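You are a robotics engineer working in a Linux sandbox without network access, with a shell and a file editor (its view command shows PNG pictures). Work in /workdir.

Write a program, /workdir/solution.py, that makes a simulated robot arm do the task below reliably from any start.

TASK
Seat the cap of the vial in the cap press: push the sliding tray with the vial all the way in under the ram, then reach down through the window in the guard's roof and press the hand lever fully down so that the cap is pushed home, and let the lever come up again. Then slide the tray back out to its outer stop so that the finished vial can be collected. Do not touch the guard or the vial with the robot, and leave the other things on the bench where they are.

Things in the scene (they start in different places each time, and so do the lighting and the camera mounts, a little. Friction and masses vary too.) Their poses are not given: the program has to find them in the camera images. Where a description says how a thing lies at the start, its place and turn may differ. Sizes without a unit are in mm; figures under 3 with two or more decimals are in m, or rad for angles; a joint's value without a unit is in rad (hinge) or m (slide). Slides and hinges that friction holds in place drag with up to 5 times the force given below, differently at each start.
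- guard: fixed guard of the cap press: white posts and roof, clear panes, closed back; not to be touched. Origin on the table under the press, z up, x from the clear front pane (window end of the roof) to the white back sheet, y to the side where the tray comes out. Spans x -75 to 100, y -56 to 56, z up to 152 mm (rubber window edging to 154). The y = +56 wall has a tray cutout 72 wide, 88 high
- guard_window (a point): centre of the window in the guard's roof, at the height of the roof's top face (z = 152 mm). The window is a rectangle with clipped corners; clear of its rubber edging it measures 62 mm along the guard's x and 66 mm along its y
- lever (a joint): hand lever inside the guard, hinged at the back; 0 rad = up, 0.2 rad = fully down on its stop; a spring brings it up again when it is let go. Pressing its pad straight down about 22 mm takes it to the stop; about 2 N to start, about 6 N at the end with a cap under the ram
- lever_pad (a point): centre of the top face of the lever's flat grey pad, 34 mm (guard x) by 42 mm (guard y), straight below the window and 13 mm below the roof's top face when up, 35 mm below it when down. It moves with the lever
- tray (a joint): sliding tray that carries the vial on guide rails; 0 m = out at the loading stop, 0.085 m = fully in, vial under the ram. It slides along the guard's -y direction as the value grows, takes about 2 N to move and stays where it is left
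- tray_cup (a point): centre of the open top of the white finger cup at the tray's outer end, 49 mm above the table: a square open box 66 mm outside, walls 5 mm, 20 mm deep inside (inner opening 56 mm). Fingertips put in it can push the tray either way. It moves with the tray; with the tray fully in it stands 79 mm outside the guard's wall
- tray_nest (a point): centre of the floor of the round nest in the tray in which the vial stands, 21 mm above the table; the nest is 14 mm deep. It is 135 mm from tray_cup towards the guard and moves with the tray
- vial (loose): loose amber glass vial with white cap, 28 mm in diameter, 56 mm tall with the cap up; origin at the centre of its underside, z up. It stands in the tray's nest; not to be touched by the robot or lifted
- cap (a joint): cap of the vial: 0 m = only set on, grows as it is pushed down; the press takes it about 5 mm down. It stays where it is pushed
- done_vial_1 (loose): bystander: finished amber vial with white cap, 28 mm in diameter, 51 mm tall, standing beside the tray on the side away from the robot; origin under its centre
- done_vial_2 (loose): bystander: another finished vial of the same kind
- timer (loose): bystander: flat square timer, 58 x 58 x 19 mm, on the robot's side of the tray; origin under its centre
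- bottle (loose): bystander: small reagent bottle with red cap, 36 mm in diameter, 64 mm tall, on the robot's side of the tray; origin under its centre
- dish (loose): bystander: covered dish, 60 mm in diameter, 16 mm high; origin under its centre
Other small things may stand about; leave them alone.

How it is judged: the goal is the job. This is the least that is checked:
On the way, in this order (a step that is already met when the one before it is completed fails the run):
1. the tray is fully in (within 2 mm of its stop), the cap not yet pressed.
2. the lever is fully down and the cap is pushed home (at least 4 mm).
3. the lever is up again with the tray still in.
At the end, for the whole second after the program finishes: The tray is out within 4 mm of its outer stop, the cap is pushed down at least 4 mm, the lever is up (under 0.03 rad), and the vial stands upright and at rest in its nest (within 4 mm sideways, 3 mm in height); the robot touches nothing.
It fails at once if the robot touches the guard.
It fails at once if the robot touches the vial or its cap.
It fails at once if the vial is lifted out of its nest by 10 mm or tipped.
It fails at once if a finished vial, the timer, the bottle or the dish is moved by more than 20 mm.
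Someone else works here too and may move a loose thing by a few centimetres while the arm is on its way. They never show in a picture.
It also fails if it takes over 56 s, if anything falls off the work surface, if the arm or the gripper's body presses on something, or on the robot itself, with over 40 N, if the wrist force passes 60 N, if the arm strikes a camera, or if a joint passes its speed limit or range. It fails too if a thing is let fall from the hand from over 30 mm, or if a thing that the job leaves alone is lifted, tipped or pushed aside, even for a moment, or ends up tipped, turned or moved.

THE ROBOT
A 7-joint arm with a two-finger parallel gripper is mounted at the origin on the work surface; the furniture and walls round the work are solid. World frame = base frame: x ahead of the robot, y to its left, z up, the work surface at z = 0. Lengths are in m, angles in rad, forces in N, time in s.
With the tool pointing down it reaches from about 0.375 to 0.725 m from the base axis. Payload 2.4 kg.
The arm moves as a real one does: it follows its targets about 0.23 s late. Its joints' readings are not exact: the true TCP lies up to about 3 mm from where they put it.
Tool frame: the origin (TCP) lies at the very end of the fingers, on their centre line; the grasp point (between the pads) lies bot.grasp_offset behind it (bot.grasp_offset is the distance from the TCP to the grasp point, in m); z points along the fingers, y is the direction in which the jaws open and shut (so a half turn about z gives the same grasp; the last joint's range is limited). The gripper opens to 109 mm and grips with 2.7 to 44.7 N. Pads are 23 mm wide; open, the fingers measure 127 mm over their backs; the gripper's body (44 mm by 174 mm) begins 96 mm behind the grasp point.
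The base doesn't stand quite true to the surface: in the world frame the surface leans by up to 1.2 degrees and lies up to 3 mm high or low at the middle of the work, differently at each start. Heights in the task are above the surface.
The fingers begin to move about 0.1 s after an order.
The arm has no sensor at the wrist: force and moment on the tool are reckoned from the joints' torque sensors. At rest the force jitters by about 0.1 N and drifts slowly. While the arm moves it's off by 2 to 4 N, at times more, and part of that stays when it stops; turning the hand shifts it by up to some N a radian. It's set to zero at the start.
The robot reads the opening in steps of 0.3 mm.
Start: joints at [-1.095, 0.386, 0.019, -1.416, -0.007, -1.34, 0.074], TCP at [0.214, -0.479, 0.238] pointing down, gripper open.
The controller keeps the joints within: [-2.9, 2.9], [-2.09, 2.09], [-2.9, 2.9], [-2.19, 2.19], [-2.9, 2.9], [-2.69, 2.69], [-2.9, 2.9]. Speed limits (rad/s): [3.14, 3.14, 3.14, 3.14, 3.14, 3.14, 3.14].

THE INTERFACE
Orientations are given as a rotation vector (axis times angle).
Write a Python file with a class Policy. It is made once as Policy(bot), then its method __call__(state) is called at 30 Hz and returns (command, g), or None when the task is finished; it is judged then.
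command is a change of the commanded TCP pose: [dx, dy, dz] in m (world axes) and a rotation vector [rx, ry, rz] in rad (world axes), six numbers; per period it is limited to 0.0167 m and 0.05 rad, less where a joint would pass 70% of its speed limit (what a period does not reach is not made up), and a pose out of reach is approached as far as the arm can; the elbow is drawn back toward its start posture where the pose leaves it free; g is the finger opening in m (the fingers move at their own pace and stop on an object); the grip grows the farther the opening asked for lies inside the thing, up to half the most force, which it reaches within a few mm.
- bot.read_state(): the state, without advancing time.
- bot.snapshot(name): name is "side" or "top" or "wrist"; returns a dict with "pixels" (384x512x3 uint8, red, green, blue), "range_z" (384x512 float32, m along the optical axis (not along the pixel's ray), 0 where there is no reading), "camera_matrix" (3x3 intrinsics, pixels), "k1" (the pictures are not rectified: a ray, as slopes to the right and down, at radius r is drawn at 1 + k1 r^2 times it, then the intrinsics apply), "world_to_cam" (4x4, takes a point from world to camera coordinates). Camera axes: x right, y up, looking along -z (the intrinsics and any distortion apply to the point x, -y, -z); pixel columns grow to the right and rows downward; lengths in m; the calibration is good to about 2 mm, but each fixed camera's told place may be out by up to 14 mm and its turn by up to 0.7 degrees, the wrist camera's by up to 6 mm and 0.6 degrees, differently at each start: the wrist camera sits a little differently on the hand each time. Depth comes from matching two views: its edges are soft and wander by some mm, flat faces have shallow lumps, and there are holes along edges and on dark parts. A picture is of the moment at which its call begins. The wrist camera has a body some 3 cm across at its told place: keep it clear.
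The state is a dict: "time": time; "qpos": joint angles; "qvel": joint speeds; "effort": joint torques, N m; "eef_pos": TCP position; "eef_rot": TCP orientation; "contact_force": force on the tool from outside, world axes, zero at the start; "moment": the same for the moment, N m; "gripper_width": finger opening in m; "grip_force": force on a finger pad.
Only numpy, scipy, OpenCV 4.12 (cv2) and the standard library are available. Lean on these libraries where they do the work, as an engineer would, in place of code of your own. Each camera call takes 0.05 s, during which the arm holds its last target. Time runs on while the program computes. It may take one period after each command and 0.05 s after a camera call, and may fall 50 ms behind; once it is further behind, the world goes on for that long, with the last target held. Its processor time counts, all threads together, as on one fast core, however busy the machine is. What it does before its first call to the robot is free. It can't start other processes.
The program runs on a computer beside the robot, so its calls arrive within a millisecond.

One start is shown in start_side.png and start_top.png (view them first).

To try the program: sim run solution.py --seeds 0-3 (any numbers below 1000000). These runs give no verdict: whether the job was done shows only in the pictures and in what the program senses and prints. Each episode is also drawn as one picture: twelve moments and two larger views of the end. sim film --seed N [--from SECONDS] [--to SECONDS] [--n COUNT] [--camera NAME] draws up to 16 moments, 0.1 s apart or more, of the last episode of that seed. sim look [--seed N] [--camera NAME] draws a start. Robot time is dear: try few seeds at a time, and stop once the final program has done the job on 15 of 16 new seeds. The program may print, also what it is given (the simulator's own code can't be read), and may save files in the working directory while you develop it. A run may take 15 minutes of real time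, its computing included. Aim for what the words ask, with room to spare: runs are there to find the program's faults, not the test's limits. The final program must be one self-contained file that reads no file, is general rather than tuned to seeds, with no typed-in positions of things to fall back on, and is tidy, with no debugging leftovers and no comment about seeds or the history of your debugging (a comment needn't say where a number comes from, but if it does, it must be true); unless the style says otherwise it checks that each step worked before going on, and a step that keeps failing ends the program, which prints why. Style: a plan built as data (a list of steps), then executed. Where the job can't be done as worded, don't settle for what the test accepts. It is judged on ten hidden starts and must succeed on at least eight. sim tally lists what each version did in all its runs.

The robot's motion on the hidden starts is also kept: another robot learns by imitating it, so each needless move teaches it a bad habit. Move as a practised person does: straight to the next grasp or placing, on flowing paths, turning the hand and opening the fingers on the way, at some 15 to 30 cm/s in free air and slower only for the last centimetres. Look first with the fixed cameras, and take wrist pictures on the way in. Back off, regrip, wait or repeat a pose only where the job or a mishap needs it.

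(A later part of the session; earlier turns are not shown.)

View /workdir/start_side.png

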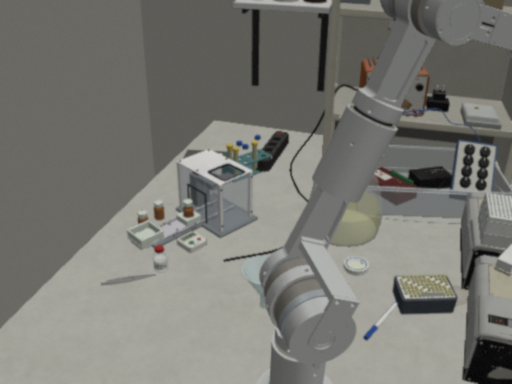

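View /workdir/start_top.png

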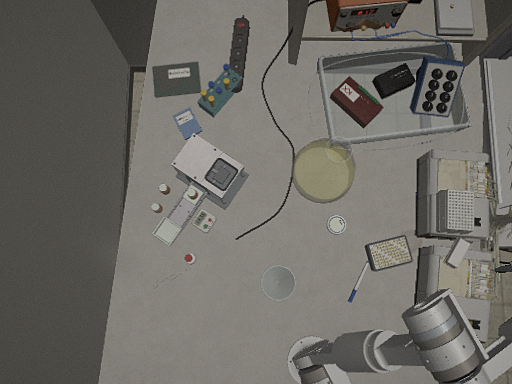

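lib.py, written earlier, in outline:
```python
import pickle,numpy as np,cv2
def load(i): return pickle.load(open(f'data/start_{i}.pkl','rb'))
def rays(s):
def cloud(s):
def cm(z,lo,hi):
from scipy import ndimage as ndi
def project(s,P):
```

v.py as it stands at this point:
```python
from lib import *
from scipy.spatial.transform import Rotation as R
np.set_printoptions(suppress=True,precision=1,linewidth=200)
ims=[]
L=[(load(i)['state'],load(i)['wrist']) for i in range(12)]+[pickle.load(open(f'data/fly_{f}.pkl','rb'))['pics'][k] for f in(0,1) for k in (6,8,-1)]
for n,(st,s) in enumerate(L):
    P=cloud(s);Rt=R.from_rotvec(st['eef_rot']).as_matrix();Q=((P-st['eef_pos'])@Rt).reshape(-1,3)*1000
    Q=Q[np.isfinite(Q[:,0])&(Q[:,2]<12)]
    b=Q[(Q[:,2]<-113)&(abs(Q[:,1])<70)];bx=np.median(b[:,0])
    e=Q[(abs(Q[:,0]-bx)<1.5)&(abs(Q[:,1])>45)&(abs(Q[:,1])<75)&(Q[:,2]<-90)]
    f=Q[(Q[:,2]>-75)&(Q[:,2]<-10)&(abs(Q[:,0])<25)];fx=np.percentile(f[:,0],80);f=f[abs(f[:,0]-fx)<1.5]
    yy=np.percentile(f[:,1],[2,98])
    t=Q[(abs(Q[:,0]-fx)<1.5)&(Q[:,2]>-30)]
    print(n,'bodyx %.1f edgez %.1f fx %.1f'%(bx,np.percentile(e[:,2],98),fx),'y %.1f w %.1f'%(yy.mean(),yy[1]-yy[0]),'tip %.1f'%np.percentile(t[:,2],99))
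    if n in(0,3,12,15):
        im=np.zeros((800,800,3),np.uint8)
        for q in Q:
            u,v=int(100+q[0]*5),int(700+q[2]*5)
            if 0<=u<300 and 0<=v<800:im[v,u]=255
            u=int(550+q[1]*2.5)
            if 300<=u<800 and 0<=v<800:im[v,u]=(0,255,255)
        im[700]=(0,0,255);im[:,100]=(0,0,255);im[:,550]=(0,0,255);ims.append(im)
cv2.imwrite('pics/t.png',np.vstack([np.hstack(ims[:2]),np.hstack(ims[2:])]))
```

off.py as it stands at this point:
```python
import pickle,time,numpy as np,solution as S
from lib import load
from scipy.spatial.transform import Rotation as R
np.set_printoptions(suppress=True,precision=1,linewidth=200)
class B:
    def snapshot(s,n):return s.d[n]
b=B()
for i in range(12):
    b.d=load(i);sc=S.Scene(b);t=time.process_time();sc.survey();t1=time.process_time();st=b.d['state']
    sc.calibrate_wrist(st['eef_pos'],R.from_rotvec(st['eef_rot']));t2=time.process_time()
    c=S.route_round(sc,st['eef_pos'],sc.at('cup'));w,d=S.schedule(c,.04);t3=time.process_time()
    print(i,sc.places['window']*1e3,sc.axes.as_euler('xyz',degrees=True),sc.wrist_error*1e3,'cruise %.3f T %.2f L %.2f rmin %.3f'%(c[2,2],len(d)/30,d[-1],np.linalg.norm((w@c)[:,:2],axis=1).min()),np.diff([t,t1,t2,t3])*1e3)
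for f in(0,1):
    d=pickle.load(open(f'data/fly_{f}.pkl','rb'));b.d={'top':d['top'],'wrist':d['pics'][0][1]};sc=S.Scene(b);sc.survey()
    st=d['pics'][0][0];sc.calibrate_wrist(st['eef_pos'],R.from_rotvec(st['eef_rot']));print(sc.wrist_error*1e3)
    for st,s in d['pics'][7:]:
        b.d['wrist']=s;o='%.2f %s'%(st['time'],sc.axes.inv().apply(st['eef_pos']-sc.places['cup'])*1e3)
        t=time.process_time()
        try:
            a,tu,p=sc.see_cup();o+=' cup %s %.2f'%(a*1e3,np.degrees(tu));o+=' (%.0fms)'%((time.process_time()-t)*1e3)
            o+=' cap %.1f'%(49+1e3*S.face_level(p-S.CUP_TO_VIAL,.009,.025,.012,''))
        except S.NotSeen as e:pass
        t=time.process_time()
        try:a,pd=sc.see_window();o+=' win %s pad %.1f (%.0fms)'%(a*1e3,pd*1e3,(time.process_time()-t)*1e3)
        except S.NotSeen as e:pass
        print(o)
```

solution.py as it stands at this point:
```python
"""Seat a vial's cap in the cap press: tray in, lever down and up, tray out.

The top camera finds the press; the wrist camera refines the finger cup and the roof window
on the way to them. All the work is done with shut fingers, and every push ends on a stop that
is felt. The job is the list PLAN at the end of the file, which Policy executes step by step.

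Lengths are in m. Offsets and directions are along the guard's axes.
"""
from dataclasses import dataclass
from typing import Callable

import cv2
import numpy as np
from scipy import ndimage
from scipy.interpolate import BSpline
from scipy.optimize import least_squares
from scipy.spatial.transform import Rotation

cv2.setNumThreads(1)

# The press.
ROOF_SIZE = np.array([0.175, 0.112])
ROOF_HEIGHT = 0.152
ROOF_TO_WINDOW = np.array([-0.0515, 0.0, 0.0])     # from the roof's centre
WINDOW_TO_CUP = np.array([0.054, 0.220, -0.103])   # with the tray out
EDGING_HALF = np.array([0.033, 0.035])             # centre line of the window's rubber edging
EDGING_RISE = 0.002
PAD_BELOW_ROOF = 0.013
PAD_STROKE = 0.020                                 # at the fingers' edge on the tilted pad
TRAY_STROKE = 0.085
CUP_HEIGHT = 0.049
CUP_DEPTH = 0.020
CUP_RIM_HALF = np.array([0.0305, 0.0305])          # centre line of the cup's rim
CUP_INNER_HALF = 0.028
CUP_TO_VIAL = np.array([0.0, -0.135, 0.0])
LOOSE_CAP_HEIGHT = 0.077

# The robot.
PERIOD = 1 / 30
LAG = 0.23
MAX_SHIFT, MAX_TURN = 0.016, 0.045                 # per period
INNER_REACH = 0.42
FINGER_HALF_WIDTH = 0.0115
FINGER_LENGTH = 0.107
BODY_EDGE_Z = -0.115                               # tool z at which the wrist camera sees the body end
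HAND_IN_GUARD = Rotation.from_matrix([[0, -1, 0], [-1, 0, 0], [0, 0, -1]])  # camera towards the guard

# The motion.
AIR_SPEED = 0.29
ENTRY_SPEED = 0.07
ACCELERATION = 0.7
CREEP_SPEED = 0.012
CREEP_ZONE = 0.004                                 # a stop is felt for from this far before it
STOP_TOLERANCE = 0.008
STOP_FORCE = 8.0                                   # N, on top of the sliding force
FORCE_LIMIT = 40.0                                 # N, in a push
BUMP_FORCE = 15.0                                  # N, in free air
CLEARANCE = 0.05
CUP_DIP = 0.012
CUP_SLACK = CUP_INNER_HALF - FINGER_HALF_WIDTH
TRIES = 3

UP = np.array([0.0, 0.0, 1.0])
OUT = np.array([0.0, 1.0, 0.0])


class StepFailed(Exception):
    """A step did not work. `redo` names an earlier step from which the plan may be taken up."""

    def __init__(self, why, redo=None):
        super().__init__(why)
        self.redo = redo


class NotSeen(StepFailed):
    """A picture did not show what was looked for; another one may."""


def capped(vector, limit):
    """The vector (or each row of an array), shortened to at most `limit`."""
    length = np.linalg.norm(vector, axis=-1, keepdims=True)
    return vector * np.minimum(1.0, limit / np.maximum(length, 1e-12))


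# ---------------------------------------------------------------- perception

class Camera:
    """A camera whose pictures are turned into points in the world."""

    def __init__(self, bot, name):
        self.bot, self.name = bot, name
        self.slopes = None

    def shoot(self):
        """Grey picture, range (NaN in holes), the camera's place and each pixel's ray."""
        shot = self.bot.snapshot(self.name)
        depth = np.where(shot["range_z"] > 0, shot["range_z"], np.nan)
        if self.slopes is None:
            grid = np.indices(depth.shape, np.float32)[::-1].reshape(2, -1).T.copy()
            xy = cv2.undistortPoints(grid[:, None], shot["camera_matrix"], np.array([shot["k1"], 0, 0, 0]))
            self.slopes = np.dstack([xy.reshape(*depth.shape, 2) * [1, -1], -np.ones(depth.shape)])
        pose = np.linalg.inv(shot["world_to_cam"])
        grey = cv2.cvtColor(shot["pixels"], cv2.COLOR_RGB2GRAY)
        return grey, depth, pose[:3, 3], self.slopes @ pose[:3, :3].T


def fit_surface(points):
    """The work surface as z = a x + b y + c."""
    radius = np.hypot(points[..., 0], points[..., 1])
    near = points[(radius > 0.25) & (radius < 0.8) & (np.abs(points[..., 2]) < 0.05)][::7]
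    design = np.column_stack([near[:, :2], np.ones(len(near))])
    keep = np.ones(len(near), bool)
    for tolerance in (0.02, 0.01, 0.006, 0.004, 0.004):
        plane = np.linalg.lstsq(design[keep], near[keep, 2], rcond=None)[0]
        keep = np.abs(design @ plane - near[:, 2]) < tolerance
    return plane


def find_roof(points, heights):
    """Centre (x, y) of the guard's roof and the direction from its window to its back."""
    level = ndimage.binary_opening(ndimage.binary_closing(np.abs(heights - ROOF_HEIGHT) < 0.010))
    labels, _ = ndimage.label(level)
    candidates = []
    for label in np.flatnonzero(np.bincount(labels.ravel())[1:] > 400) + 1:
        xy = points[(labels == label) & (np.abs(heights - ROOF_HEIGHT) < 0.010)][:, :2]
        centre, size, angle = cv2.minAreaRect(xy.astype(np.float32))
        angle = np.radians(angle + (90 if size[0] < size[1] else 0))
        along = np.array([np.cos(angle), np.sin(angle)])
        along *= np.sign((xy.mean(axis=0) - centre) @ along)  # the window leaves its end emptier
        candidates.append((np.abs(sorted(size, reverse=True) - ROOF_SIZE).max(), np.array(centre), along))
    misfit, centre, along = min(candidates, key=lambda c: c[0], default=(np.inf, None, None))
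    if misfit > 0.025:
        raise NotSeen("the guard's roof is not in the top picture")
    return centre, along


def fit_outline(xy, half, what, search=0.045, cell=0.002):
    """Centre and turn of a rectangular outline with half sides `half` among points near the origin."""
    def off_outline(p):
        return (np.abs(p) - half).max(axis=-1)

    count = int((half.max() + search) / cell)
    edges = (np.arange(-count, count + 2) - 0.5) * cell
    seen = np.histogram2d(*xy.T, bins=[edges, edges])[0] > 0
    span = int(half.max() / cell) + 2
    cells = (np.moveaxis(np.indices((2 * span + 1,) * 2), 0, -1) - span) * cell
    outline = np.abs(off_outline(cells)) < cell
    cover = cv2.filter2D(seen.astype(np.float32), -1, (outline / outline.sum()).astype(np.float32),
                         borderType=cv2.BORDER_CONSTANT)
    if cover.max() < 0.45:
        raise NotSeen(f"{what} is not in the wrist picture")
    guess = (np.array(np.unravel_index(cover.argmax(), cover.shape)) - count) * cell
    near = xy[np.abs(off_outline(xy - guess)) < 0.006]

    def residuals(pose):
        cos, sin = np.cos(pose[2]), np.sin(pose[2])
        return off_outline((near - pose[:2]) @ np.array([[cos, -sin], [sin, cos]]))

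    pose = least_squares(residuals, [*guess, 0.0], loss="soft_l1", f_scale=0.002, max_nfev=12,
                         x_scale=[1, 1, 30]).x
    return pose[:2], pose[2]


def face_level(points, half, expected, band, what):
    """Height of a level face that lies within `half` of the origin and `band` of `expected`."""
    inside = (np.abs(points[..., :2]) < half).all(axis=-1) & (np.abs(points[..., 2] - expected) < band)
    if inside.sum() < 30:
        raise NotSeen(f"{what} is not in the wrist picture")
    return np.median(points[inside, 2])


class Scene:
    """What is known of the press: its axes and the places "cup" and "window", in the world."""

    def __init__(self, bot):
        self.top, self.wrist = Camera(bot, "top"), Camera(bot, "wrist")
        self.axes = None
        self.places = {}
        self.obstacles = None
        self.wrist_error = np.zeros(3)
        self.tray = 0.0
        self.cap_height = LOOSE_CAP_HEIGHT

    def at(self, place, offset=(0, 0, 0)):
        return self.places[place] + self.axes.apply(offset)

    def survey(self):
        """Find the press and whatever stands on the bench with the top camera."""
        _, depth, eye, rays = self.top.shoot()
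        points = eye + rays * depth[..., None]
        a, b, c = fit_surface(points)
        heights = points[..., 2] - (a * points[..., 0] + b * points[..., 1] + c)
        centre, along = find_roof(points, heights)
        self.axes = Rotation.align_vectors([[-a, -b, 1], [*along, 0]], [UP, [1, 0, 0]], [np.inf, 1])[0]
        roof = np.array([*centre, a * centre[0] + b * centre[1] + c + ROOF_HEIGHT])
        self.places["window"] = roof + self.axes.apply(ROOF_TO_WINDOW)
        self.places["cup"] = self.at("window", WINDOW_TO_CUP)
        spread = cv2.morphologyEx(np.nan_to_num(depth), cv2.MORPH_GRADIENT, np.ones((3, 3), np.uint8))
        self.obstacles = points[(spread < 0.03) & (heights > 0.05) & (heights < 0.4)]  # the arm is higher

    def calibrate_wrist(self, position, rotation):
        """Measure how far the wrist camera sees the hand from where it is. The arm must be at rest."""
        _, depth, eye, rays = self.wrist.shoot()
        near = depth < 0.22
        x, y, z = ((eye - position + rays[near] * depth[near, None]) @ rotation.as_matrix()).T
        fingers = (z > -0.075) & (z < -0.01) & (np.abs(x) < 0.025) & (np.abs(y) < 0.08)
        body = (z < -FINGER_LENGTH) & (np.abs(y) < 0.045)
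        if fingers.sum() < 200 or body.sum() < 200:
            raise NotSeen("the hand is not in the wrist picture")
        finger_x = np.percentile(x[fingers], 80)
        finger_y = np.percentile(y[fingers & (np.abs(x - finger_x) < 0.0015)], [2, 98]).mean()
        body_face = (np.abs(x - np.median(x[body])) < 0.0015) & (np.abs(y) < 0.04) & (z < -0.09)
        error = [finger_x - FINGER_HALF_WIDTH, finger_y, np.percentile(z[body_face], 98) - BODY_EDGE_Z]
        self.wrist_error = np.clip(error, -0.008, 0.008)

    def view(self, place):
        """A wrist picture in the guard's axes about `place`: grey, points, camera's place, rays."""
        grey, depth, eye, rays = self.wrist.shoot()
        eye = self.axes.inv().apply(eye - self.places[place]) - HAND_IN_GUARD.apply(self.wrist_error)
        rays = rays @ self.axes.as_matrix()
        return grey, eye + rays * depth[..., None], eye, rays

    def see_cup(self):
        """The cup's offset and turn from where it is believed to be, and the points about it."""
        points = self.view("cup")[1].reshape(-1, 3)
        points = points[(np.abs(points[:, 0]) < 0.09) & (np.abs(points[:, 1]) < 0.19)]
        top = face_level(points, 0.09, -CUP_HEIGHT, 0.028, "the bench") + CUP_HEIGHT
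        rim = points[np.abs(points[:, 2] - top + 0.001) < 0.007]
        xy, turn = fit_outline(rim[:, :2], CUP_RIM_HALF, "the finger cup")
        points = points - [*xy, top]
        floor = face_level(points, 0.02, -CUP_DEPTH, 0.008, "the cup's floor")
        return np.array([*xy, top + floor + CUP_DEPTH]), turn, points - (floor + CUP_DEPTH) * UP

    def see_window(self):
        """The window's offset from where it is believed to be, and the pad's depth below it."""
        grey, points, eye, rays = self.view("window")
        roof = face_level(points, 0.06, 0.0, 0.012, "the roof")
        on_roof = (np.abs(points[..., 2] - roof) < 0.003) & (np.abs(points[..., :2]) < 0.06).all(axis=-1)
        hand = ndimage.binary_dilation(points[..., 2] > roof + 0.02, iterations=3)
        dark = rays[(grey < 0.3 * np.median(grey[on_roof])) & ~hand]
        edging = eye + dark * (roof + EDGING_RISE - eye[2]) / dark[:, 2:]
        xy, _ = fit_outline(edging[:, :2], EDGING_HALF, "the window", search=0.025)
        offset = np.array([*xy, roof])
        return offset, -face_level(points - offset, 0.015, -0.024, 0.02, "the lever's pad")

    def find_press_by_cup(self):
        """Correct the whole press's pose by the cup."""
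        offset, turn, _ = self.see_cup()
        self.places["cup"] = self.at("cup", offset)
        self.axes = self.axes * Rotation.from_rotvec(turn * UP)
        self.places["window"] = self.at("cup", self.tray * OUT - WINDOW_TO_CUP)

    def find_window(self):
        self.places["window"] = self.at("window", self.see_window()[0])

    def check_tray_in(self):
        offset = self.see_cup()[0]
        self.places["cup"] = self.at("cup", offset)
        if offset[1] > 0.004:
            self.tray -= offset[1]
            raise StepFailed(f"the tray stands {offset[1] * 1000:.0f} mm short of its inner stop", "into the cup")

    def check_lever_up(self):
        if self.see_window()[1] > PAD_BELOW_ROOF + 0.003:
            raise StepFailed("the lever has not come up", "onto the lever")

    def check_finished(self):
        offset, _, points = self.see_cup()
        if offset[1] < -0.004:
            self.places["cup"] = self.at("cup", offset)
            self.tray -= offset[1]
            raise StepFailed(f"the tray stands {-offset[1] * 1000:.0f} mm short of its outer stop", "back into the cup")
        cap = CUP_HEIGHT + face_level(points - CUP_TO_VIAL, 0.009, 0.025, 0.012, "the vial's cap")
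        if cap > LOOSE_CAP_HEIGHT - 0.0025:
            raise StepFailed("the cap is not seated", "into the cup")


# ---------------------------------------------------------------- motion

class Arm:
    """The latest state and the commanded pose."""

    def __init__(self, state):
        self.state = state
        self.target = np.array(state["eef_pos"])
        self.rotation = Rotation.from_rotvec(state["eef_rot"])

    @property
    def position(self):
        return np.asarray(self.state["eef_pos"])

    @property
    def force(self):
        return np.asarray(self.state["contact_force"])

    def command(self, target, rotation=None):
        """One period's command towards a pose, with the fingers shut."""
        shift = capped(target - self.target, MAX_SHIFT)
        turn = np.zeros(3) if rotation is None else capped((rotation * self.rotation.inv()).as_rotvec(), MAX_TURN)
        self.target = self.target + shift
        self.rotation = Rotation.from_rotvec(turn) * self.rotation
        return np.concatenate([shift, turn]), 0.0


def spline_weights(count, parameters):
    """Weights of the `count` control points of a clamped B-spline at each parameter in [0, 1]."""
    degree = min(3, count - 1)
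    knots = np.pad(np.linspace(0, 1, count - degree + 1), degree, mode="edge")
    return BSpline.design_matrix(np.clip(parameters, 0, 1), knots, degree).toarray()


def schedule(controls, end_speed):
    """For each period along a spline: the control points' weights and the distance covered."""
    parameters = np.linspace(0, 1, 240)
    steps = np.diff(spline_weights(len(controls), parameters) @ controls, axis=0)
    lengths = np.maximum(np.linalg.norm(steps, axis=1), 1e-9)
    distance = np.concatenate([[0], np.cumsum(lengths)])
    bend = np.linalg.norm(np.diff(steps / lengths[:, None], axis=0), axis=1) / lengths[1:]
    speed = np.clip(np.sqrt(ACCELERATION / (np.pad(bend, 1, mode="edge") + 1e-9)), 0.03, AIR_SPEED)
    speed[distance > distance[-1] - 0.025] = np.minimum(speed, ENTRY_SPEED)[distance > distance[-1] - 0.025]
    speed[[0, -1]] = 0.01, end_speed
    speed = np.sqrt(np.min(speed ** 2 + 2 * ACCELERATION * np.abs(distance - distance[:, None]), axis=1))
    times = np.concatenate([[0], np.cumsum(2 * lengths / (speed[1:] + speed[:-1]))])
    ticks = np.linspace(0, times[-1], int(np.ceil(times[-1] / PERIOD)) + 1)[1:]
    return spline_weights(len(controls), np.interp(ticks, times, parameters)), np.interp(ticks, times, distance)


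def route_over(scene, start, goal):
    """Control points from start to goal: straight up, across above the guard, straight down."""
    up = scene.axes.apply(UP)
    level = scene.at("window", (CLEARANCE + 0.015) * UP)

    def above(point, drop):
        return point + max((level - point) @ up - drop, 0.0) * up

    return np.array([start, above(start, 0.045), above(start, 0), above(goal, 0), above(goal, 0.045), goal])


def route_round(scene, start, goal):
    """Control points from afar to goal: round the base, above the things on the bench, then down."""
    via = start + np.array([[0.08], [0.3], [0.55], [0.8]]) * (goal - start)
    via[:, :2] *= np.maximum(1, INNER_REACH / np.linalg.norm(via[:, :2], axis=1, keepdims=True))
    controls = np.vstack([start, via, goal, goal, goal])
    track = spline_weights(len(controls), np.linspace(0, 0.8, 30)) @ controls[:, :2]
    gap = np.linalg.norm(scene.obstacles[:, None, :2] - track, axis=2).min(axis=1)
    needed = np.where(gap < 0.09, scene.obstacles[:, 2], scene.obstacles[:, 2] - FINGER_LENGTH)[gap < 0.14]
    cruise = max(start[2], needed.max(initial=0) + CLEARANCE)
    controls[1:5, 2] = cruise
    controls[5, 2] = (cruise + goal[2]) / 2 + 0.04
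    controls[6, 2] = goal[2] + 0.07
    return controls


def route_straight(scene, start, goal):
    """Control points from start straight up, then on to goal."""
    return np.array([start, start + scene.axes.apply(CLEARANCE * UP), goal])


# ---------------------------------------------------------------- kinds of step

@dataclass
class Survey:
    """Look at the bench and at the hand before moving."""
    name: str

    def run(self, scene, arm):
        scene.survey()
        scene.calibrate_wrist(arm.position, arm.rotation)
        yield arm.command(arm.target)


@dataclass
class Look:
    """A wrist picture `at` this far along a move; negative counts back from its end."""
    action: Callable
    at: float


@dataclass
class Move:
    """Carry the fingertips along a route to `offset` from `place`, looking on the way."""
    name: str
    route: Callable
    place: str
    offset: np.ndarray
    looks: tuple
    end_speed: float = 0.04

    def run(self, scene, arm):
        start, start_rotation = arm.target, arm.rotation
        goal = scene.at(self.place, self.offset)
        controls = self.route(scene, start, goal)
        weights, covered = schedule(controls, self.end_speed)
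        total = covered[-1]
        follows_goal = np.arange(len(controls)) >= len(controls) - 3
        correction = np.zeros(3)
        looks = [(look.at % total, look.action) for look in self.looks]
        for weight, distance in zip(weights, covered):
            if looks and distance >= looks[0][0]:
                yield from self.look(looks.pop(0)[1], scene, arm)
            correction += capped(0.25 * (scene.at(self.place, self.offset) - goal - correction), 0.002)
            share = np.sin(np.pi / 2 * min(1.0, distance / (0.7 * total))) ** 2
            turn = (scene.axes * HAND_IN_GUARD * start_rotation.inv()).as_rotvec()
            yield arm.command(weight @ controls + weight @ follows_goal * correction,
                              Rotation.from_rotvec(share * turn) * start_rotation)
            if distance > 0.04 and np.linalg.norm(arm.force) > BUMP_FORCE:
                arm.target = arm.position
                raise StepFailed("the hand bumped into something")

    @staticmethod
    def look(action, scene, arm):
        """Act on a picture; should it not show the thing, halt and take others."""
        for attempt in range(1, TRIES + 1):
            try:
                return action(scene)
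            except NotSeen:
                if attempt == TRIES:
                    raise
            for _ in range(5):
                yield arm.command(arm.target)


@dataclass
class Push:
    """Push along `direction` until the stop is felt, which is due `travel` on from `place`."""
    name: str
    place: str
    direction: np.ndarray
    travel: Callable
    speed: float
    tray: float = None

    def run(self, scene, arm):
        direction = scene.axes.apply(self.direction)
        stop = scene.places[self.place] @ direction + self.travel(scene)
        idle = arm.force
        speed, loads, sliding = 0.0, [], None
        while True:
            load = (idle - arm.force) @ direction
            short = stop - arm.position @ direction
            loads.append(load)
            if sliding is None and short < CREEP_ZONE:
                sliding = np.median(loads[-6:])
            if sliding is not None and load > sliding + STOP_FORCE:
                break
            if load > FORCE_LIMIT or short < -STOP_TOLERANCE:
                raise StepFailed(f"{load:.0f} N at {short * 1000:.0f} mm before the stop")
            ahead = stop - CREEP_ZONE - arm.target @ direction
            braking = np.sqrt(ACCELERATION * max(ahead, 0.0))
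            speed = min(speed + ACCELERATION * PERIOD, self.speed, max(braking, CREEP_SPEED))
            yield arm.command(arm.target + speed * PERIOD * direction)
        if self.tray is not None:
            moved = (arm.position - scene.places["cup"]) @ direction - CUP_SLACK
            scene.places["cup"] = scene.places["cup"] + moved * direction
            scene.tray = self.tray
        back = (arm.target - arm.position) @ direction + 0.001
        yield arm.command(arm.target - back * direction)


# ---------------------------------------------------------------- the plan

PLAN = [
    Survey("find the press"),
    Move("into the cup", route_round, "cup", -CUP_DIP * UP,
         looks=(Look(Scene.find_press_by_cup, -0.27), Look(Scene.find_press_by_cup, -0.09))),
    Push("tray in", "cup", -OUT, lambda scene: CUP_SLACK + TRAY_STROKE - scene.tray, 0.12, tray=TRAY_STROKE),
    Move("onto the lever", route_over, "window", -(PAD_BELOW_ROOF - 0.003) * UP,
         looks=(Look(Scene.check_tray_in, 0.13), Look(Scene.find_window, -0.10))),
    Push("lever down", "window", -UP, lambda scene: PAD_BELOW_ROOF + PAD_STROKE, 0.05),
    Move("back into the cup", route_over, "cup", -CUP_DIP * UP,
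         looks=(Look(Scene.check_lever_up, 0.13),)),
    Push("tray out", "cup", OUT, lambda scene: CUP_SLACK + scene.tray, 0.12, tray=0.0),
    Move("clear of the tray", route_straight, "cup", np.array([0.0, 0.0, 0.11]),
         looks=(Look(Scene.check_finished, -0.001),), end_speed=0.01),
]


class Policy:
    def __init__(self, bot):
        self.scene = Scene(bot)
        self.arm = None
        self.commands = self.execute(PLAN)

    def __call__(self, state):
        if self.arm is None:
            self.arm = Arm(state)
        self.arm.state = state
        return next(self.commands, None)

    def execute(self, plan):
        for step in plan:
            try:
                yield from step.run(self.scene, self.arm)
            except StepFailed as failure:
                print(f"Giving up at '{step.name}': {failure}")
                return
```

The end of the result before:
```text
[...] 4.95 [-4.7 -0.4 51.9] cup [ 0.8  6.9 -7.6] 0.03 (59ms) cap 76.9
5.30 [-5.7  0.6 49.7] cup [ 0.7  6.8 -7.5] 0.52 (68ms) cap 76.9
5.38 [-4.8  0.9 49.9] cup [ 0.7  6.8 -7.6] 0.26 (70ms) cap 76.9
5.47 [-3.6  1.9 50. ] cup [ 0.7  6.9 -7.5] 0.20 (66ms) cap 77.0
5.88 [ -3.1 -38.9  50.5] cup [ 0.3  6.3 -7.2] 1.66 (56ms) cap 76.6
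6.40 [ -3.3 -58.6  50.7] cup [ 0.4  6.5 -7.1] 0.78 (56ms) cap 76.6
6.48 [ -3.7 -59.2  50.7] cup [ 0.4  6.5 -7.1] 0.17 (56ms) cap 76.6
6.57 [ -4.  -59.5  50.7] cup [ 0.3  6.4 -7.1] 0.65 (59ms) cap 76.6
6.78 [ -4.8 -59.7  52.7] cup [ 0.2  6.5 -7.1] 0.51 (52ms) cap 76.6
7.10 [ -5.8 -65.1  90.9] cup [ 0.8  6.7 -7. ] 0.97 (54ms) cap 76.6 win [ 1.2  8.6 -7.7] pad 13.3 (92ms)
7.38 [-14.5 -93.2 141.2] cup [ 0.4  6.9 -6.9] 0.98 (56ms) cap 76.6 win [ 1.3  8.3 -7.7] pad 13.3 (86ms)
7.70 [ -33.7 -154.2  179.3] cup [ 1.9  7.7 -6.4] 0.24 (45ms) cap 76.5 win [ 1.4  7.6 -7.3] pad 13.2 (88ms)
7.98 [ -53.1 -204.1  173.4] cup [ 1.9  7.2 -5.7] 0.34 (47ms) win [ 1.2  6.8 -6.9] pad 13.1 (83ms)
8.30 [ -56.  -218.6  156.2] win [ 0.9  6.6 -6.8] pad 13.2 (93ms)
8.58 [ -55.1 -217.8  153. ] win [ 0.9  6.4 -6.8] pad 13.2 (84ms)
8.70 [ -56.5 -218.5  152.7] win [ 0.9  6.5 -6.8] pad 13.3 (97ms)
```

```bash
cd /workdir; cat > v.py <<'E'
import numpy as np,solution as S
from lib import load
np.set_printoptions(suppress=True,precision=0,linewidth=200)
class B:
    def snapshot(s,n):return s.d[n]
b=B()
for i in range(12):
    b.d=load(i);sc=S.Scene(b);sc.survey();st=b.d['state']
    c=S.route_round(sc,st['eef_pos'],sc.at('cup'))
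    track=S.spline_weights(len(c),np.linspace(0,.8,30))@c[:,:2]
    gap=np.linalg.norm(sc.obstacles[:,None,:2]-track,axis=2).min(1)
    o=sc.obstacles[(gap<.09)];o=o[np.argsort(-o[:,2])]
    print(i,(o[:,2]>.19).sum(),(o[:3]*1e3).tolist().__repr__()[:0],*(o[[0,1,2,5,20]]*1e3))
E
python3 v.py
```

```text
0 4  [ 273. -445.  270.] [ 273. -444.  267.] [ 270. -447.  265.] [ 343. -394.  164.] [ 322. -397.  163.]
1 0  [ 341. -395.  166.] [ 300. -380.  166.] [ 338. -389.  166.] [ 336. -375.  165.] [ 335. -401.  163.]
2 8  [ 260. -430.  287.] [ 260. -430.  282.] [ 260. -431.  276.] [ 377. -334.  194.] [ 372. -337.  182.]
3 12  [ 252. -442.  280.] [ 252. -439.  277.] [ 252. -441.  276.] [ 251. -438.  261.] [ 370. -337.  182.]
4 0  [ 322. -404.  167.] [ 314. -412.  167.] [ 325. -405.  165.] [ 320. -405.  164.] [ 331. -415.  162.]
5 10  [ 286. -433.  351.] [ 286. -432.  349.] [ 289. -436.  346.] [ 282. -437.  343.] [492. -41. 153.]
6 4  [ 267. -464.  302.] [ 268. -455.  290.] [ 268. -453.  290.] [ 304. -392.  172.] [ 293. -378.  170.]
7 3  [ 267. -442.  312.] [ 268. -444.  290.] [ 268. -444.  286.] [ 320. -396.  147.] [ 334. -407.  143.]
8 21  [ 280. -432.  370.] [ 282. -433.  369.] [ 277. -431.  368.] [ 275. -435.  365.] [ 270. -454.  270.]
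9 2  [ 279. -441.  283.] [ 279. -445.  281.] [ 309. -365.  171.] [ 310. -380.  170.] [ 312. -378.  167.]
10 18  [ 366. -349.  204.] [ 367. -344.  202.] [ 369. -345.  202.] [ 369. -343.  200.] [ 363. -348.  187.]
11 68  [ 277. -421.  384.] [ 281. -423.  384.] [ 275. -424.  383.] [ 284. -426.  380.] [ 265. -426.  373.]
```

```bash
cd /workdir; cat > edit.py <<'E'
s=open('solution.py').read()
def rep(a,b):
    global s
    assert s.count(a)==1,(s.count(a),a)
    s=s.replace(a,b)
def between(a,b,new):
    global s
    i=s.index(a);j=s.index(b,i) if b else len(s)
    s=s[:i]+new+s[j:]
between('class StepFailed','class NotSeen','''class StepFailed(Exception):
    """A step did not work. `redo` names the step to take the plan up from, if not this one."""

    def __init__(self, why, redo=None):
        super().__init__(why)
        self.redo = redo


''')
between('class Camera','def fit_surface','''class Camera:
    """A camera whose pictures are turned into rays and ranges."""

    def __init__(self, bot, name):
        self.bot, self.name = bot, name
        self.slopes = None

    def shoot(self, axes=Rotation.identity()):
        """Grey picture, range (NaN in holes), the camera's place, and each pixel's ray in `axes`."""
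        shot = self.bot.snapshot(self.name)
        depth = np.where(shot["range_z"] > 0, shot["range_z"], np.float32(np.nan))
        if self.slopes is None:
            grid = np.indices(depth.shape, np.float32)[::-1].reshape(2, -1).T.copy()
            xy = cv2.undistortPoints(grid[:, None], shot["camera_matrix"], np.array([shot["k1"], 0, 0, 0]))
            right, down = xy.reshape(*depth.shape, 2).transpose(2, 0, 1)
            self.slopes = np.dstack([right, -down, -np.ones_like(right)])
        pose = np.linalg.inv(shot["world_to_cam"])
        rays = cv2.transform(self.slopes, axes.as_matrix().T @ pose[:3, :3])
        return cv2.cvtColor(shot["pixels"], cv2.COLOR_RGB2GRAY), depth, pose[:3, 3], rays


''')
rep('''        return (np.abs(p) - half).max(axis=-1)''','''        return np.maximum(np.abs(p[..., 0]) - half[0], np.abs(p[..., 1]) - half[1])''')
between('def face_level','# ---------------------------------------------------------------- motion','''def in_box(points, centre, half):
    """Which points lie in an upright box."""
    return np.logical_and.reduce([np.abs(points[..., i] - centre[i]) < half[i] for i in range(3)])


def face_level(points, centre, half, what):
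    """Height of the level face that fills most of a box."""
    inside = in_box(points, centre, half)
    if inside.sum() < 30:
        raise NotSeen(f"{what} is not in the wrist picture")
    return float(np.median(points[..., 2][inside]))


class Scene:
    """What is known of the press: its axes, and named places in the world.

    The places are "window", "cup", and the cup's places at the tray's "outer stop" and "inner stop".
    """

    def __init__(self, bot):
        self.top, self.wrist = Camera(bot, "top"), Camera(bot, "wrist")
        self.axes = None
        self.places = {}
        self.obstacles = None
        self.wrist_error = np.zeros(3)

    def at(self, place, offset=(0, 0, 0)):
        return self.places[place] + self.axes.apply(offset)

    def offset(self, place, origin):
        return self.axes.inv().apply(self.places[place] - self.places[origin])

    def survey(self, hand):
        """Find the press and whatever stands on the bench with the top camera."""
        _, depth, eye, rays = self.top.shoot()
        points = eye + rays * depth[..., None]
        a, b, c = fit_surface(points)
        heights = points[..., 2] - (a * points[..., 0] + b * points[..., 1] + c)
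        centre, along = find_roof(points, heights)
        self.axes = Rotation.align_vectors([[-a, -b, 1], [*along, 0]], [UP, [1, 0, 0]], [np.inf, 1])[0]
        roof = np.array([*centre, a * centre[0] + b * centre[1] + c + ROOF_HEIGHT])
        self.places["window"] = roof + self.axes.apply(ROOF_TO_WINDOW)
        self.places["cup"] = self.places["outer stop"] = self.at("window", WINDOW_TO_CUP)
        self.places["inner stop"] = self.at("outer stop", -TRAY_STROKE * OUT)
        edges = cv2.morphologyEx(np.nan_to_num(depth), cv2.MORPH_GRADIENT, np.ones((3, 3), np.uint8)) > 0.03
        robot = (heights > 0.4) | in_box(points, hand + 0.15 * UP, (0.14, 0.14, 0.15))
        self.obstacles = points[(heights > 0.1) & ~edges & ~robot][::2]

    def calibrate_wrist(self, position, rotation):
        """Measure how far the wrist camera sees the hand from where it is. The arm must be at rest."""
        _, depth, eye, rays = self.wrist.shoot(rotation)
        near = depth < 0.22
        x, y, z = (rotation.inv().apply(eye - position) + rays[near] * depth[near, None]).T
        fingers = (z > -0.075) & (z < -0.01) & (np.abs(x) < 0.025) & (np.abs(y) < 0.08)
        body = (z < -FINGER_LENGTH) & (np.abs(y) < 0.04)
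        if fingers.sum() < 200 or body.sum() < 200:
            raise NotSeen("the hand is not in the wrist picture")
        finger_x = np.percentile(x[fingers], 80)
        finger_y = np.percentile(y[fingers & (np.abs(x - finger_x) < 0.0015)], [2, 98]).mean()
        body_face = (np.abs(x - np.median(x[body])) < 0.0015) & (np.abs(y) < 0.04) & (z < -0.09)
        error = [finger_x - FINGER_HALF_WIDTH, finger_y, np.percentile(z[body_face], 98) - BODY_EDGE_Z]
        self.wrist_error = np.clip(error, -0.008, 0.008)

    def view(self, place):
        """A wrist picture in the guard's axes about `place`: grey, points, camera's place, rays."""
        grey, depth, eye, rays = self.wrist.shoot(self.axes)
        eye = self.axes.inv().apply(eye - self.places[place]) - HAND_IN_GUARD.apply(self.wrist_error)
        return grey, eye.astype(np.float32) + rays * depth[..., None], eye, rays

    def see_cup(self):
        """The cup's offset and turn from where it is believed to be, and the points about it."""
        points = self.view("cup")[1]
        points = points[in_box(points, (0, -0.05, 0), (0.08, 0.14, 0.08))]
        top = face_level(points, -CUP_HEIGHT * UP, (0.08, 0.08, 0.028), "the bench") + CUP_HEIGHT
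        rim = points[np.abs(points[:, 2] - top + 0.001) < 0.007]
        xy, turn = fit_outline(rim[:, :2], CUP_RIM_HALF, "the finger cup")
        floor = face_level(points, (*xy, top - CUP_DEPTH), (0.02, 0.02, 0.008), "the cup's floor")
        offset = np.array([*xy, floor + CUP_DEPTH])
        return offset, turn, points - offset

    def see_window(self):
        """The window's offset from where it is believed to be, and the pad's depth below it."""
        grey, points, eye, rays = self.view("window")
        on_roof = in_box(points, (0, 0, 0), (0.06, 0.06, 0.012))
        if on_roof.sum() < 500:
            raise NotSeen("the roof is not in the wrist picture")
        roof = float(np.median(points[..., 2][on_roof]))
        hand = cv2.dilate((points[..., 2] > roof + 0.02).astype(np.uint8), np.ones((7, 7), np.uint8))
        dark = rays[(grey < 0.3 * np.median(grey[on_roof])) & (hand == 0)]
        edging = eye + dark * (roof + EDGING_RISE - eye[2]) / dark[:, 2:]
        xy, _ = fit_outline(edging[:, :2], EDGING_HALF, "the window", search=0.025)
        pad = face_level(points, (*xy, roof - 0.024), (0.014, 0.018, 0.02), "the lever's pad")
        return np.array([*xy, roof]), roof - pad

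    def find_press_by_cup(self):
        """Correct the pose of the whole press by its cup."""
        offset, turn, _ = self.see_cup()
        layout = {place: self.offset(place, "cup") for place in self.places}
        cup = self.at("cup", offset)
        self.axes = self.axes * Rotation.from_rotvec(turn * UP)
        self.places = {place: cup + self.axes.apply(shift) for place, shift in layout.items()}

    def find_window(self):
        self.places["window"] = self.at("window", self.see_window()[0])

    def check_tray_in(self):
        self.places["cup"] = self.at("cup", self.see_cup()[0])
        short = self.offset("cup", "inner stop") @ OUT
        if short > 0.003:
            raise StepFailed(f"the tray stands {short * 1000:.0f} mm short of its inner stop")

    def check_lever_up(self):
        if self.see_window()[1] > PAD_BELOW_ROOF + 0.003:
            raise StepFailed("the lever has not come up")

    def check_tray_out(self):
        self.places["cup"] = self.at("cup", self.see_cup()[0])
        short = self.offset("outer stop", "cup") @ OUT
        if short > 0.003:
            raise StepFailed(f"the tray stands {short * 1000:.0f} mm short of its outer stop")

    def check_cap_seated(self):
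        raised = face_level(self.see_cup()[2], CUP_TO_SEATED_CAP, (0.009, 0.009, 0.012), "the vial's cap")
        raised -= CUP_TO_SEATED_CAP[2]
        if raised > 0.002:
            raise StepFailed(f"the cap stands {raised * 1000:.0f} mm proud")


''')
rep('''CUP_TO_VIAL = np.array([0.0, -0.135, 0.0])
LOOSE_CAP_HEIGHT = 0.077
''','''CUP_TO_SEATED_CAP = np.array([0.0, -0.135, 0.023])  # to the centre of its top
''')
rep('LAG = 0.23\n','')
rep('ENTRY_SPEED = 0.07','ENTRY_SPEED = 0.07                                 # over the last ENTRY_LENGTH of a move\nENTRY_LENGTH = 0.02')
rep('BUMP_FORCE = 15.0 ','BUMP_FORCE = 20.0 ')
rep('''        self.rotation = Rotation.from_rotvec(state["eef_rot"])
''','''        self.rotation = Rotation.from_rotvec(state["eef_rot"])
        self.velocity = np.zeros(3)
''')
rep('''        self.target = self.target + shift
''','''        self.target, self.velocity = self.target + shift, shift / PERIOD
''')
rep('''        return np.concatenate([shift, turn]), 0.0
''','''        return np.concatenate([shift, turn]), 0.0

    def hold(self, target, periods):
        for _ in range(periods):
            yield self.command(target)
''')
rep('def schedule(controls, end_speed):','def schedule(controls):')
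between('    speed[distance > dist','    speed = np.sqrt(np.min','''    speed = np.minimum(speed, np.where(distance > distance[-1] - ENTRY_LENGTH, ENTRY_SPEED, AIR_SPEED))
    speed[0] = 0.01
''')
rep('''    via = start + np.array(''','''    if np.linalg.norm(goal - start) < 0.35:
        return route_over(scene, start, goal)
    via = start + np.array(''')
rep('cruise = max(start[2], needed','cruise = max(start[2] + 0.02, needed')
rep('''def route_straight(scene, start, goal):
    """Control points from start straight up, then on to goal."""''','''def route_up(scene, start, goal):
    """Control points from start straight up, then on to goal."""''')
between('@dataclass\nclass Survey',None,'''@dataclass
class Survey:
    """Look at the bench and at the hand before moving."""
    name: str

    def run(self, scene, arm):
        scene.survey(arm.position)
        scene.calibrate_wrist(arm.position, arm.rotation)
        yield from ()


@dataclass
class Look:
    """A wrist picture `at` this far along a move; negative counts back from its end."""
    action: Callable
    at: float
    redo: str = None

    def run(self, scene, arm):
        """Act on a picture; should it not show the thing, pause and take another."""
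        for attempt in range(1, TRIES + 1):
            try:
                return self.action(scene)
            except NotSeen:
                if attempt == TRIES:
                    raise
            except StepFailed as failure:
                raise StepFailed(str(failure), self.redo) from None
            yield from arm.hold(arm.target, 5)


@dataclass
class Move:
    """Carry the fingertips along a route to `offset` from `place`, looking on the way."""
    name: str
    route: Callable
    place: str
    offset: np.ndarray
    looks: tuple

    def run(self, scene, arm):
        start_rotation = arm.rotation
        goal = scene.at(self.place, self.offset)
        controls = self.route(scene, arm.target, goal)
        weights, covered = schedule(controls)
        total = covered[-1]
        follows_goal = np.arange(len(controls)) >= max(len(controls) - 3, 2)
        correction = np.zeros(3)
        looks = list(self.looks)
        for weight, distance in zip(weights, covered):
            while looks and distance >= (looks[0].at if looks[0].at > 0 else total + looks[0].at):
                yield from looks.pop(0).run(scene, arm)
            # The route's end glides to where the latest picture puts the goal.
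            correction += capped(0.25 * (scene.at(self.place, self.offset) - goal - correction), 0.002)
            turn = (scene.axes * HAND_IN_GUARD * start_rotation.inv()).as_rotvec()
            share = np.sin(np.pi / 2 * min(1.0, distance / (0.7 * total))) ** 2
            yield arm.command(weight @ controls + (weight @ follows_goal) * correction,
                              Rotation.from_rotvec(share * turn) * start_rotation)
            if distance > 0.04 and np.linalg.norm(arm.force) > BUMP_FORCE:
                raise StepFailed("the hand bumped into something")


@dataclass
class Push:
    """Push along `direction` until the stop is felt, which is due `travel` beyond `place`."""
    name: str
    place: str
    direction: np.ndarray
    travel: float
    speed: float
    redo: str
    carries_cup: bool = False

    def run(self, scene, arm):
        direction = scene.axes.apply(self.direction)
        stop = scene.places[self.place] @ direction + self.travel
        idle = arm.force
        loads, sliding = [], None
        while True:
            load = (idle - arm.force) @ direction
            short = stop - arm.position @ direction
            loads.append(load)
            if self.carries_cup:
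                pushed = (arm.position - scene.places["cup"]) @ direction - CUP_SLACK
                scene.places["cup"] = scene.places["cup"] + max(pushed, 0.0) * direction
            if sliding is None and short < CREEP_ZONE:
                sliding = np.median(loads[-6:])
            if sliding is not None and load > sliding + STOP_FORCE:
                break
            if load > FORCE_LIMIT:
                raise StepFailed(f"blocked {short * 1000:.0f} mm before the stop", self.redo)
            ahead = stop - arm.target @ direction
            if short < -STOP_TOLERANCE or ahead < -0.03:
                raise StepFailed("no stop was felt where it should be", self.redo)
            braking = np.sqrt(ACCELERATION * max(ahead - CREEP_ZONE, 0.0))
            speed = min(max(arm.velocity @ direction, 0.0) + ACCELERATION * PERIOD, self.speed,
                        max(braking, CREEP_SPEED))
            yield arm.command(arm.target + speed * PERIOD * direction)
        lead = (arm.target - arm.position) @ direction
        yield arm.command(arm.target - (lead + RELEASE) * direction)


# ---------------------------------------------------------------- the plan

PLAN = [
    Survey("find the press"),
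    Move("into the cup", route_round, "cup", -CUP_DIP * UP,
         looks=(Look(Scene.find_press_by_cup, -0.27), Look(Scene.find_press_by_cup, -0.10))),
    Push("tray in", "inner stop", -OUT, CUP_SLACK, speed=0.12, redo="into the cup", carries_cup=True),
    Move("onto the lever", route_over, "window", -(PAD_BELOW_ROOF - 0.003) * UP,
         looks=(Look(Scene.check_tray_in, 0.13, redo="into the cup"), Look(Scene.find_window, -0.10))),
    Push("lever down", "window", -UP, PAD_BELOW_ROOF + PAD_STROKE, speed=0.05, redo="onto the lever"),
    Move("back into the cup", route_over, "cup", -CUP_DIP * UP,
         looks=(Look(Scene.check_lever_up, 0.12, redo="onto the lever"),)),
    Push("tray out", "outer stop", OUT, CUP_SLACK, speed=0.12, redo="back into the cup", carries_cup=True),
    Move("clear of the tray", route_up, "cup", 0.11 * UP,
         looks=(Look(Scene.check_tray_out, 0.09, redo="back into the cup"),
                Look(Scene.check_cap_seated, -0.001, redo="into the cup"))),
]


class Policy:
    def __init__(self, bot):
        self.scene = Scene(bot)
        self.arm = None
        self.commands = self.execute(PLAN)

    def __call__(self, state):
        if self.arm is None:
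            self.arm = Arm(state)
        self.arm.state = state
        return next(self.commands, None)

    def execute(self, plan):
        """Run the steps in order. A failed one is taken up again, until it has failed TRIES times."""
        names = [step.name for step in plan]
        failures = dict.fromkeys(names, 0)
        index = 0
        while index < len(plan):
            step = plan[index]
            try:
                yield from step.run(self.scene, self.arm)
                index += 1
            except StepFailed as failure:
                yield from self.arm.hold(self.arm.position, 10)
                failures[step.name] += 1
                if failures[step.name] == TRIES:
                    print(f"Giving up at '{step.name}': {failure}.")
                    return
                index = names.index(failure.redo or step.name)
                print(f"'{step.name}' failed: {failure}. Going on from '{names[index]}'.")
        print("Done: the cap is seated, the lever is up and the tray is out.")
''')
rep('CLEARANCE = 0.05\n','RELEASE = 0.003                                    # eased off after a push\nCLEARANCE = 0.05\n')
open('solution.py','w').write(s)
E
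python3 edit.py
cat > wrap.txt <<'E'

# ---- development logging
import pickle, os, time as _t
_P=Policy
class _Bot:
    def __init__(s,b): s.b=b;s.pics=[]
    def snapshot(s,n):
        st=s.b.read_state();p=s.b.snapshot(n);s.pics.append((st,n,p));return p
EV=[];CUR=[None,None]
def _spy(name):
    f=getattr(Scene,name)
    def g(self):
        t=_t.process_time();r=f(self);dt=(_t.process_time()-t)*1e3
        o='%s %.2f off %s'%(name,CUR[1]['time'],np.round(r[0]*1e3,1))
        if name=='see_cup':
            o+=' turn %.2f'%np.degrees(r[1])
            try:o+=' cap %.1f'%(49+1e3*face_level(r[2],CUP_TO_SEATED_CAP,(.009,.009,.012),''))
            except NotSeen:pass
        else:o+=' pad %.1f'%(r[1]*1e3)
        EV.append(o+' %.0fms'%dt);return r
    setattr(Scene,name,g)
_spy('see_cup');_spy('see_window')
def _tag(c):
    f=c.run
    def g(self,sc,arm):
        CUR[0]=self.name
        yield from f(self,sc,arm)
    c.run=g
for _c in (Survey,Move,Push):_tag(_c)
class Policy(_P):
    def __init__(s,b): s.b=_Bot(b);s.log=[];super().__init__(s.b)
    def __call__(s,st):
        CUR[1]=st;c=super().__call__(st)
        s.log.append((CUR[0],st,s.arm.target.copy(),dict(s.scene.places),s.scene.axes))
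        if c is None:
            n='data/run_%d_%d.pkl'%(_t.time(),np.random.default_rng().integers(1e6))
            pickle.dump(dict(log=s.log,pics=s.b.pics,ev=EV,err=s.scene.wrist_error),open(n,'wb'));print(n)
        return c
E
cat > mk.sh <<'E'
cat solution.py wrap.txt > dev.py
E
sh mk.sh
sed -i 's/sc.survey();t1/st=b.d["state"];sc.survey(st["eef_pos"]);t1/; s/S.schedule(c,.04)/S.schedule(c)/; s/sc.survey()$/sc.survey(np.zeros(3))/; s/p-S.CUP_TO_VIAL,.009,.025,.012,/p,S.CUP_TO_SEATED_CAP,(.009,.009,.012),/' off.py; OMP_NUM_THREADS=1 python3 off.py | head -38
python3 - <<'E'
import numpy as np,solution as S
from scipy.spatial.transform import Rotation as R
sc=S.Scene(None);sc.axes=R.identity();sc.places={'window':np.array([-.039,0,.152])}
for a,b in (([.015,.1215,.037],[-.039,0,.142]),([-.039,0,.122],[.015,.135,.037])):
    c=S.route_over(sc,np.array(a),np.array(b));w,d=S.schedule(c);p=w@c
    print(np.c_[p*1e3,d*1e3,np.gradient(d)*30e3][::3].round(0),len(d)/30)
E
```

```text
0 [631.  161.9 158.8] [ 0.4 -0.4 62.7] [-3.1  3.  -1.9] cruise 0.257 T 3.87 L 0.96 rmin 0.400 [141.8  51.8 193.8]
1 [559.3 212.6 166.8] [ 0.2 -1.  55.9] [-4.6  1.6  0.6] cruise 0.257 T 4.07 L 1.02 rmin 0.393 [96.8 38.4 46.5]
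2 [603. 226. 144.] [ 1.1 -0.3 83.6] [-2.3 -3.1 -1.3] cruise 0.257 T 3.83 L 0.96 rmin 0.398 [94.2 36.8 44.6]
3 [512.2 233.5 143.1] [ 0.6  0.6 56.6] [1.1 1.1 3.9] cruise 0.257 T 4.17 L 1.05 rmin 0.389 [92.5 43.  51.4]
4 [536.9 265.5 156.3] [-1.  -0.  76.2] [ 0.3  1.1 -2.8] cruise 0.257 T 4.07 L 1.02 rmin 0.390 [99.9 40.5 49.2]
5 [627.  142.3 152.8] [-0.9 -0.9 83.5] [-0.3 -0.7 -1.7] cruise 0.258 T 3.57 L 0.88 rmin 0.403 [101.9  29.6  30.9]
6 [570.6 205.2 157.9] [ 0.3  0.3 79.4] [-1.7 -1.4 -1.6] cruise 0.257 T 3.80 L 0.95 rmin 0.397 [67.5 33.9 38.6]
7 [541.9 222.8 145.1] [ 0.5 -0.9 62.2] [4.1 2.2 1.5] cruise 0.257 T 4.07 L 1.02 rmin 0.392 [68.9 31.7 33.8]
8 [507.8 224.4 154.8] [ 0.4  0.5 57.7] [-0.   2.6 -4.6] cruise 0.258 T 4.10 L 1.04 rmin 0.389 [67.1 27.6 31. ]
9 [642.  161.6 152.1] [ 0.5  0.7 80.1] [ 0.1  3.3 -2.1] cruise 0.257 T 3.67 L 0.91 rmin 0.402 [65.5 28.1 57.3]
10 [506.9 246.2 150.8] [-0.2  0.5 71.6] [-4.7  2.3  1.6] cruise 0.258 T 4.07 L 1.03 rmin 0.389 [68.2 27.6 33. ]
11 [625.6 156.7 149.2] [ 1.3 -0.3 58. ] [-2.9 -3.   2.1] cruise 0.257 T 3.90 L 0.98 rmin 0.400 [62.2 27.6 32.9]
[-2.3 -3.  -1.3]
2.50 [-410.1  -71.4  249.2] cup [-13.5 -14.1   5.1] 0.33 (38ms) cap 75.7
2.85 [-306.2  -77.9  247.5] cup [-13.  -13.    4.5] 0.36 (21ms) cap 75.6 win [-13.9 -12.1   2.8] pad 12.3 (23ms)
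3.20 [-205.9  -67.2  237.8] cup [-13.3 -12.4   3.3] -0.40 (20ms) cap 76.1 win [-13.8 -11.3   2.3] pad 12.6 (28ms)
3.55 [-119.1  -43.8  210.7] cup [-14.  -12.4   2.5] -0.04 (24ms) cap 76.3
3.90 [-52.9 -20.6 167.7] cup [-13.9 -12.1   2. ] 0.65 (24ms) cap 76.6
4.25 [-14.9  -5.4 115.6] cup [-13.7 -12.8   1.9] 0.04 (21ms) cap 76.7
4.60 [-2.5 -1.1 71.7] cup [-14.  -13.    1.8] 0.21 (23ms) cap 76.6
4.95 [-1.2 -1.4 51.1] cup [-13.9 -13.3   1.7] 0.26 (23ms) cap 76.7
5.30 [-2.1 -0.3 47.7] cup [-14.  -13.    1.7] 0.57 (24ms) cap 76.7
5.42 [-1.4 -0.5 47.8] cup [-13.7 -13.2   1.7] 0.40 (25ms) cap 76.6
5.50 [-0.5 -0.1 47.9] cup [-13.8 -13.3   1.7] -0.21 (30ms) cap 76.7
5.95 [  1.3 -43.8  48.9] cup [-13.7 -13.5   2.2] 0.43 (25ms) cap 76.3
6.43 [  0.5 -59.4  49.4] cup [-13.7 -13.4   2.7] 0.60 (24ms) cap 76.0
6.55 [ -0.2 -60.2  49.4] cup [-13.6 -13.7   2.8] 0.78 (23ms) cap 75.8
6.63 [ -0.5 -60.5  49.4] cup [-13.6 -13.8   2.3] 0.59 (22ms) cap 76.3
6.85 [ -1.1 -60.6  51.3] cup [-13.6 -13.6   2.4] 0.83 (23ms) cap 76.3
7.17 [ -1.6 -66.5  89.7] cup [-14.1 -13.7   3.5] 0.58 (23ms) cap 75.2
7.45 [ -9.7 -94.4 141.1]
7.77 [ -30.  -154.6  178.7] cup [-14.9 -13.4   2.9] -0.93 (21ms) cap 76.5
8.05 [ -50.8 -203.5  173.8] win [-12.8 -12.9   2.2] pad 12.5 (23ms)
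8.37 [ -53.9 -217.2  155.5] win [-13.  -13.6   2.3] pad 12.6 (25ms)
8.65 [ -53.5 -218.4  153. ] win [-13.  -13.7   2.3] pad 12.6 (24ms)
8.77 [ -53.1 -218.4  152.8] win [-13.  -13.4   2.3] pad 12.6 (28ms)
[-3.1  3.  -1.8]
2.50 [-392.2 -131.8  237.6] cup [ 3.3  8.4 -2.8] 0.99 (18ms) cap 75.7
[[ 15. 121.  39.   2.  47.]
 [ 15. 121.  45.   8. 100.]
 [ 15. 121.  58.  21. 171.]
 [ 15. 121.  79.  42. 240.]
 [ 15. 121. 106.  69. 288.]
 [ 15. 121. 135.  98. 288.]
 [ 14. 119. 163. 126. 257.]
 [ 13. 116. 185. 148. 188.]
 [ 10. 110. 199. 164. 136.]
 [  5.  99. 207. 179. 180.]
 [ -4.  80. 213. 200. 249.]
 [-15.  55. 214. 228. 284.]
 [-25.  31. 210. 254. 223.]
 [-32.  16. 203. 273. 162.]
 [-36.   6. 191. 288. 160.]
 [-38.   1. 175. 305. 156.]
 [-39.   0. 163. 317.  87.]
 [-39.   0. 156. 324.  70.]
 [-39.   0. 149. 331.  70.]
 [-39.   0. 142. 338.  70.]] 1.9333333333333333
[[-39.   0. 123.   1.  37.]
 [-39.   0. 130.   8. 103.]
 [-39.   0. 143.  21. 173.]
 [-39.   1. 164.  42. 234.]
 [-37.   5. 185.  64. 180.]
 [-34.  12. 198.  79. 152.]
 [-29.  26. 207.  96. 203.]
 [-20.  47. 213. 120. 272.]
 [-10.  74. 214. 149. 288.]
 [  0.  98. 211. 175. 231.]
 [  7. 115. 204. 195. 162.]
 [ 11. 125. 195. 209. 148.]
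 [ 13. 131. 178. 227. 213.]
 [ 14. 133. 153. 252. 280.]
 [ 15. 135. 125. 281. 289.]
 [ 15. 135.  97. 309. 247.]
 [ 15. 135.  76. 330. 178.]
 [ 15. 135.  61. 344. 105.]
 [ 15. 135.  53. 352.  70.]
 [ 15. 135.  46. 359.  70.]
 [ 15. 135.  39. 366.  70.]] 2.066666666666667
```

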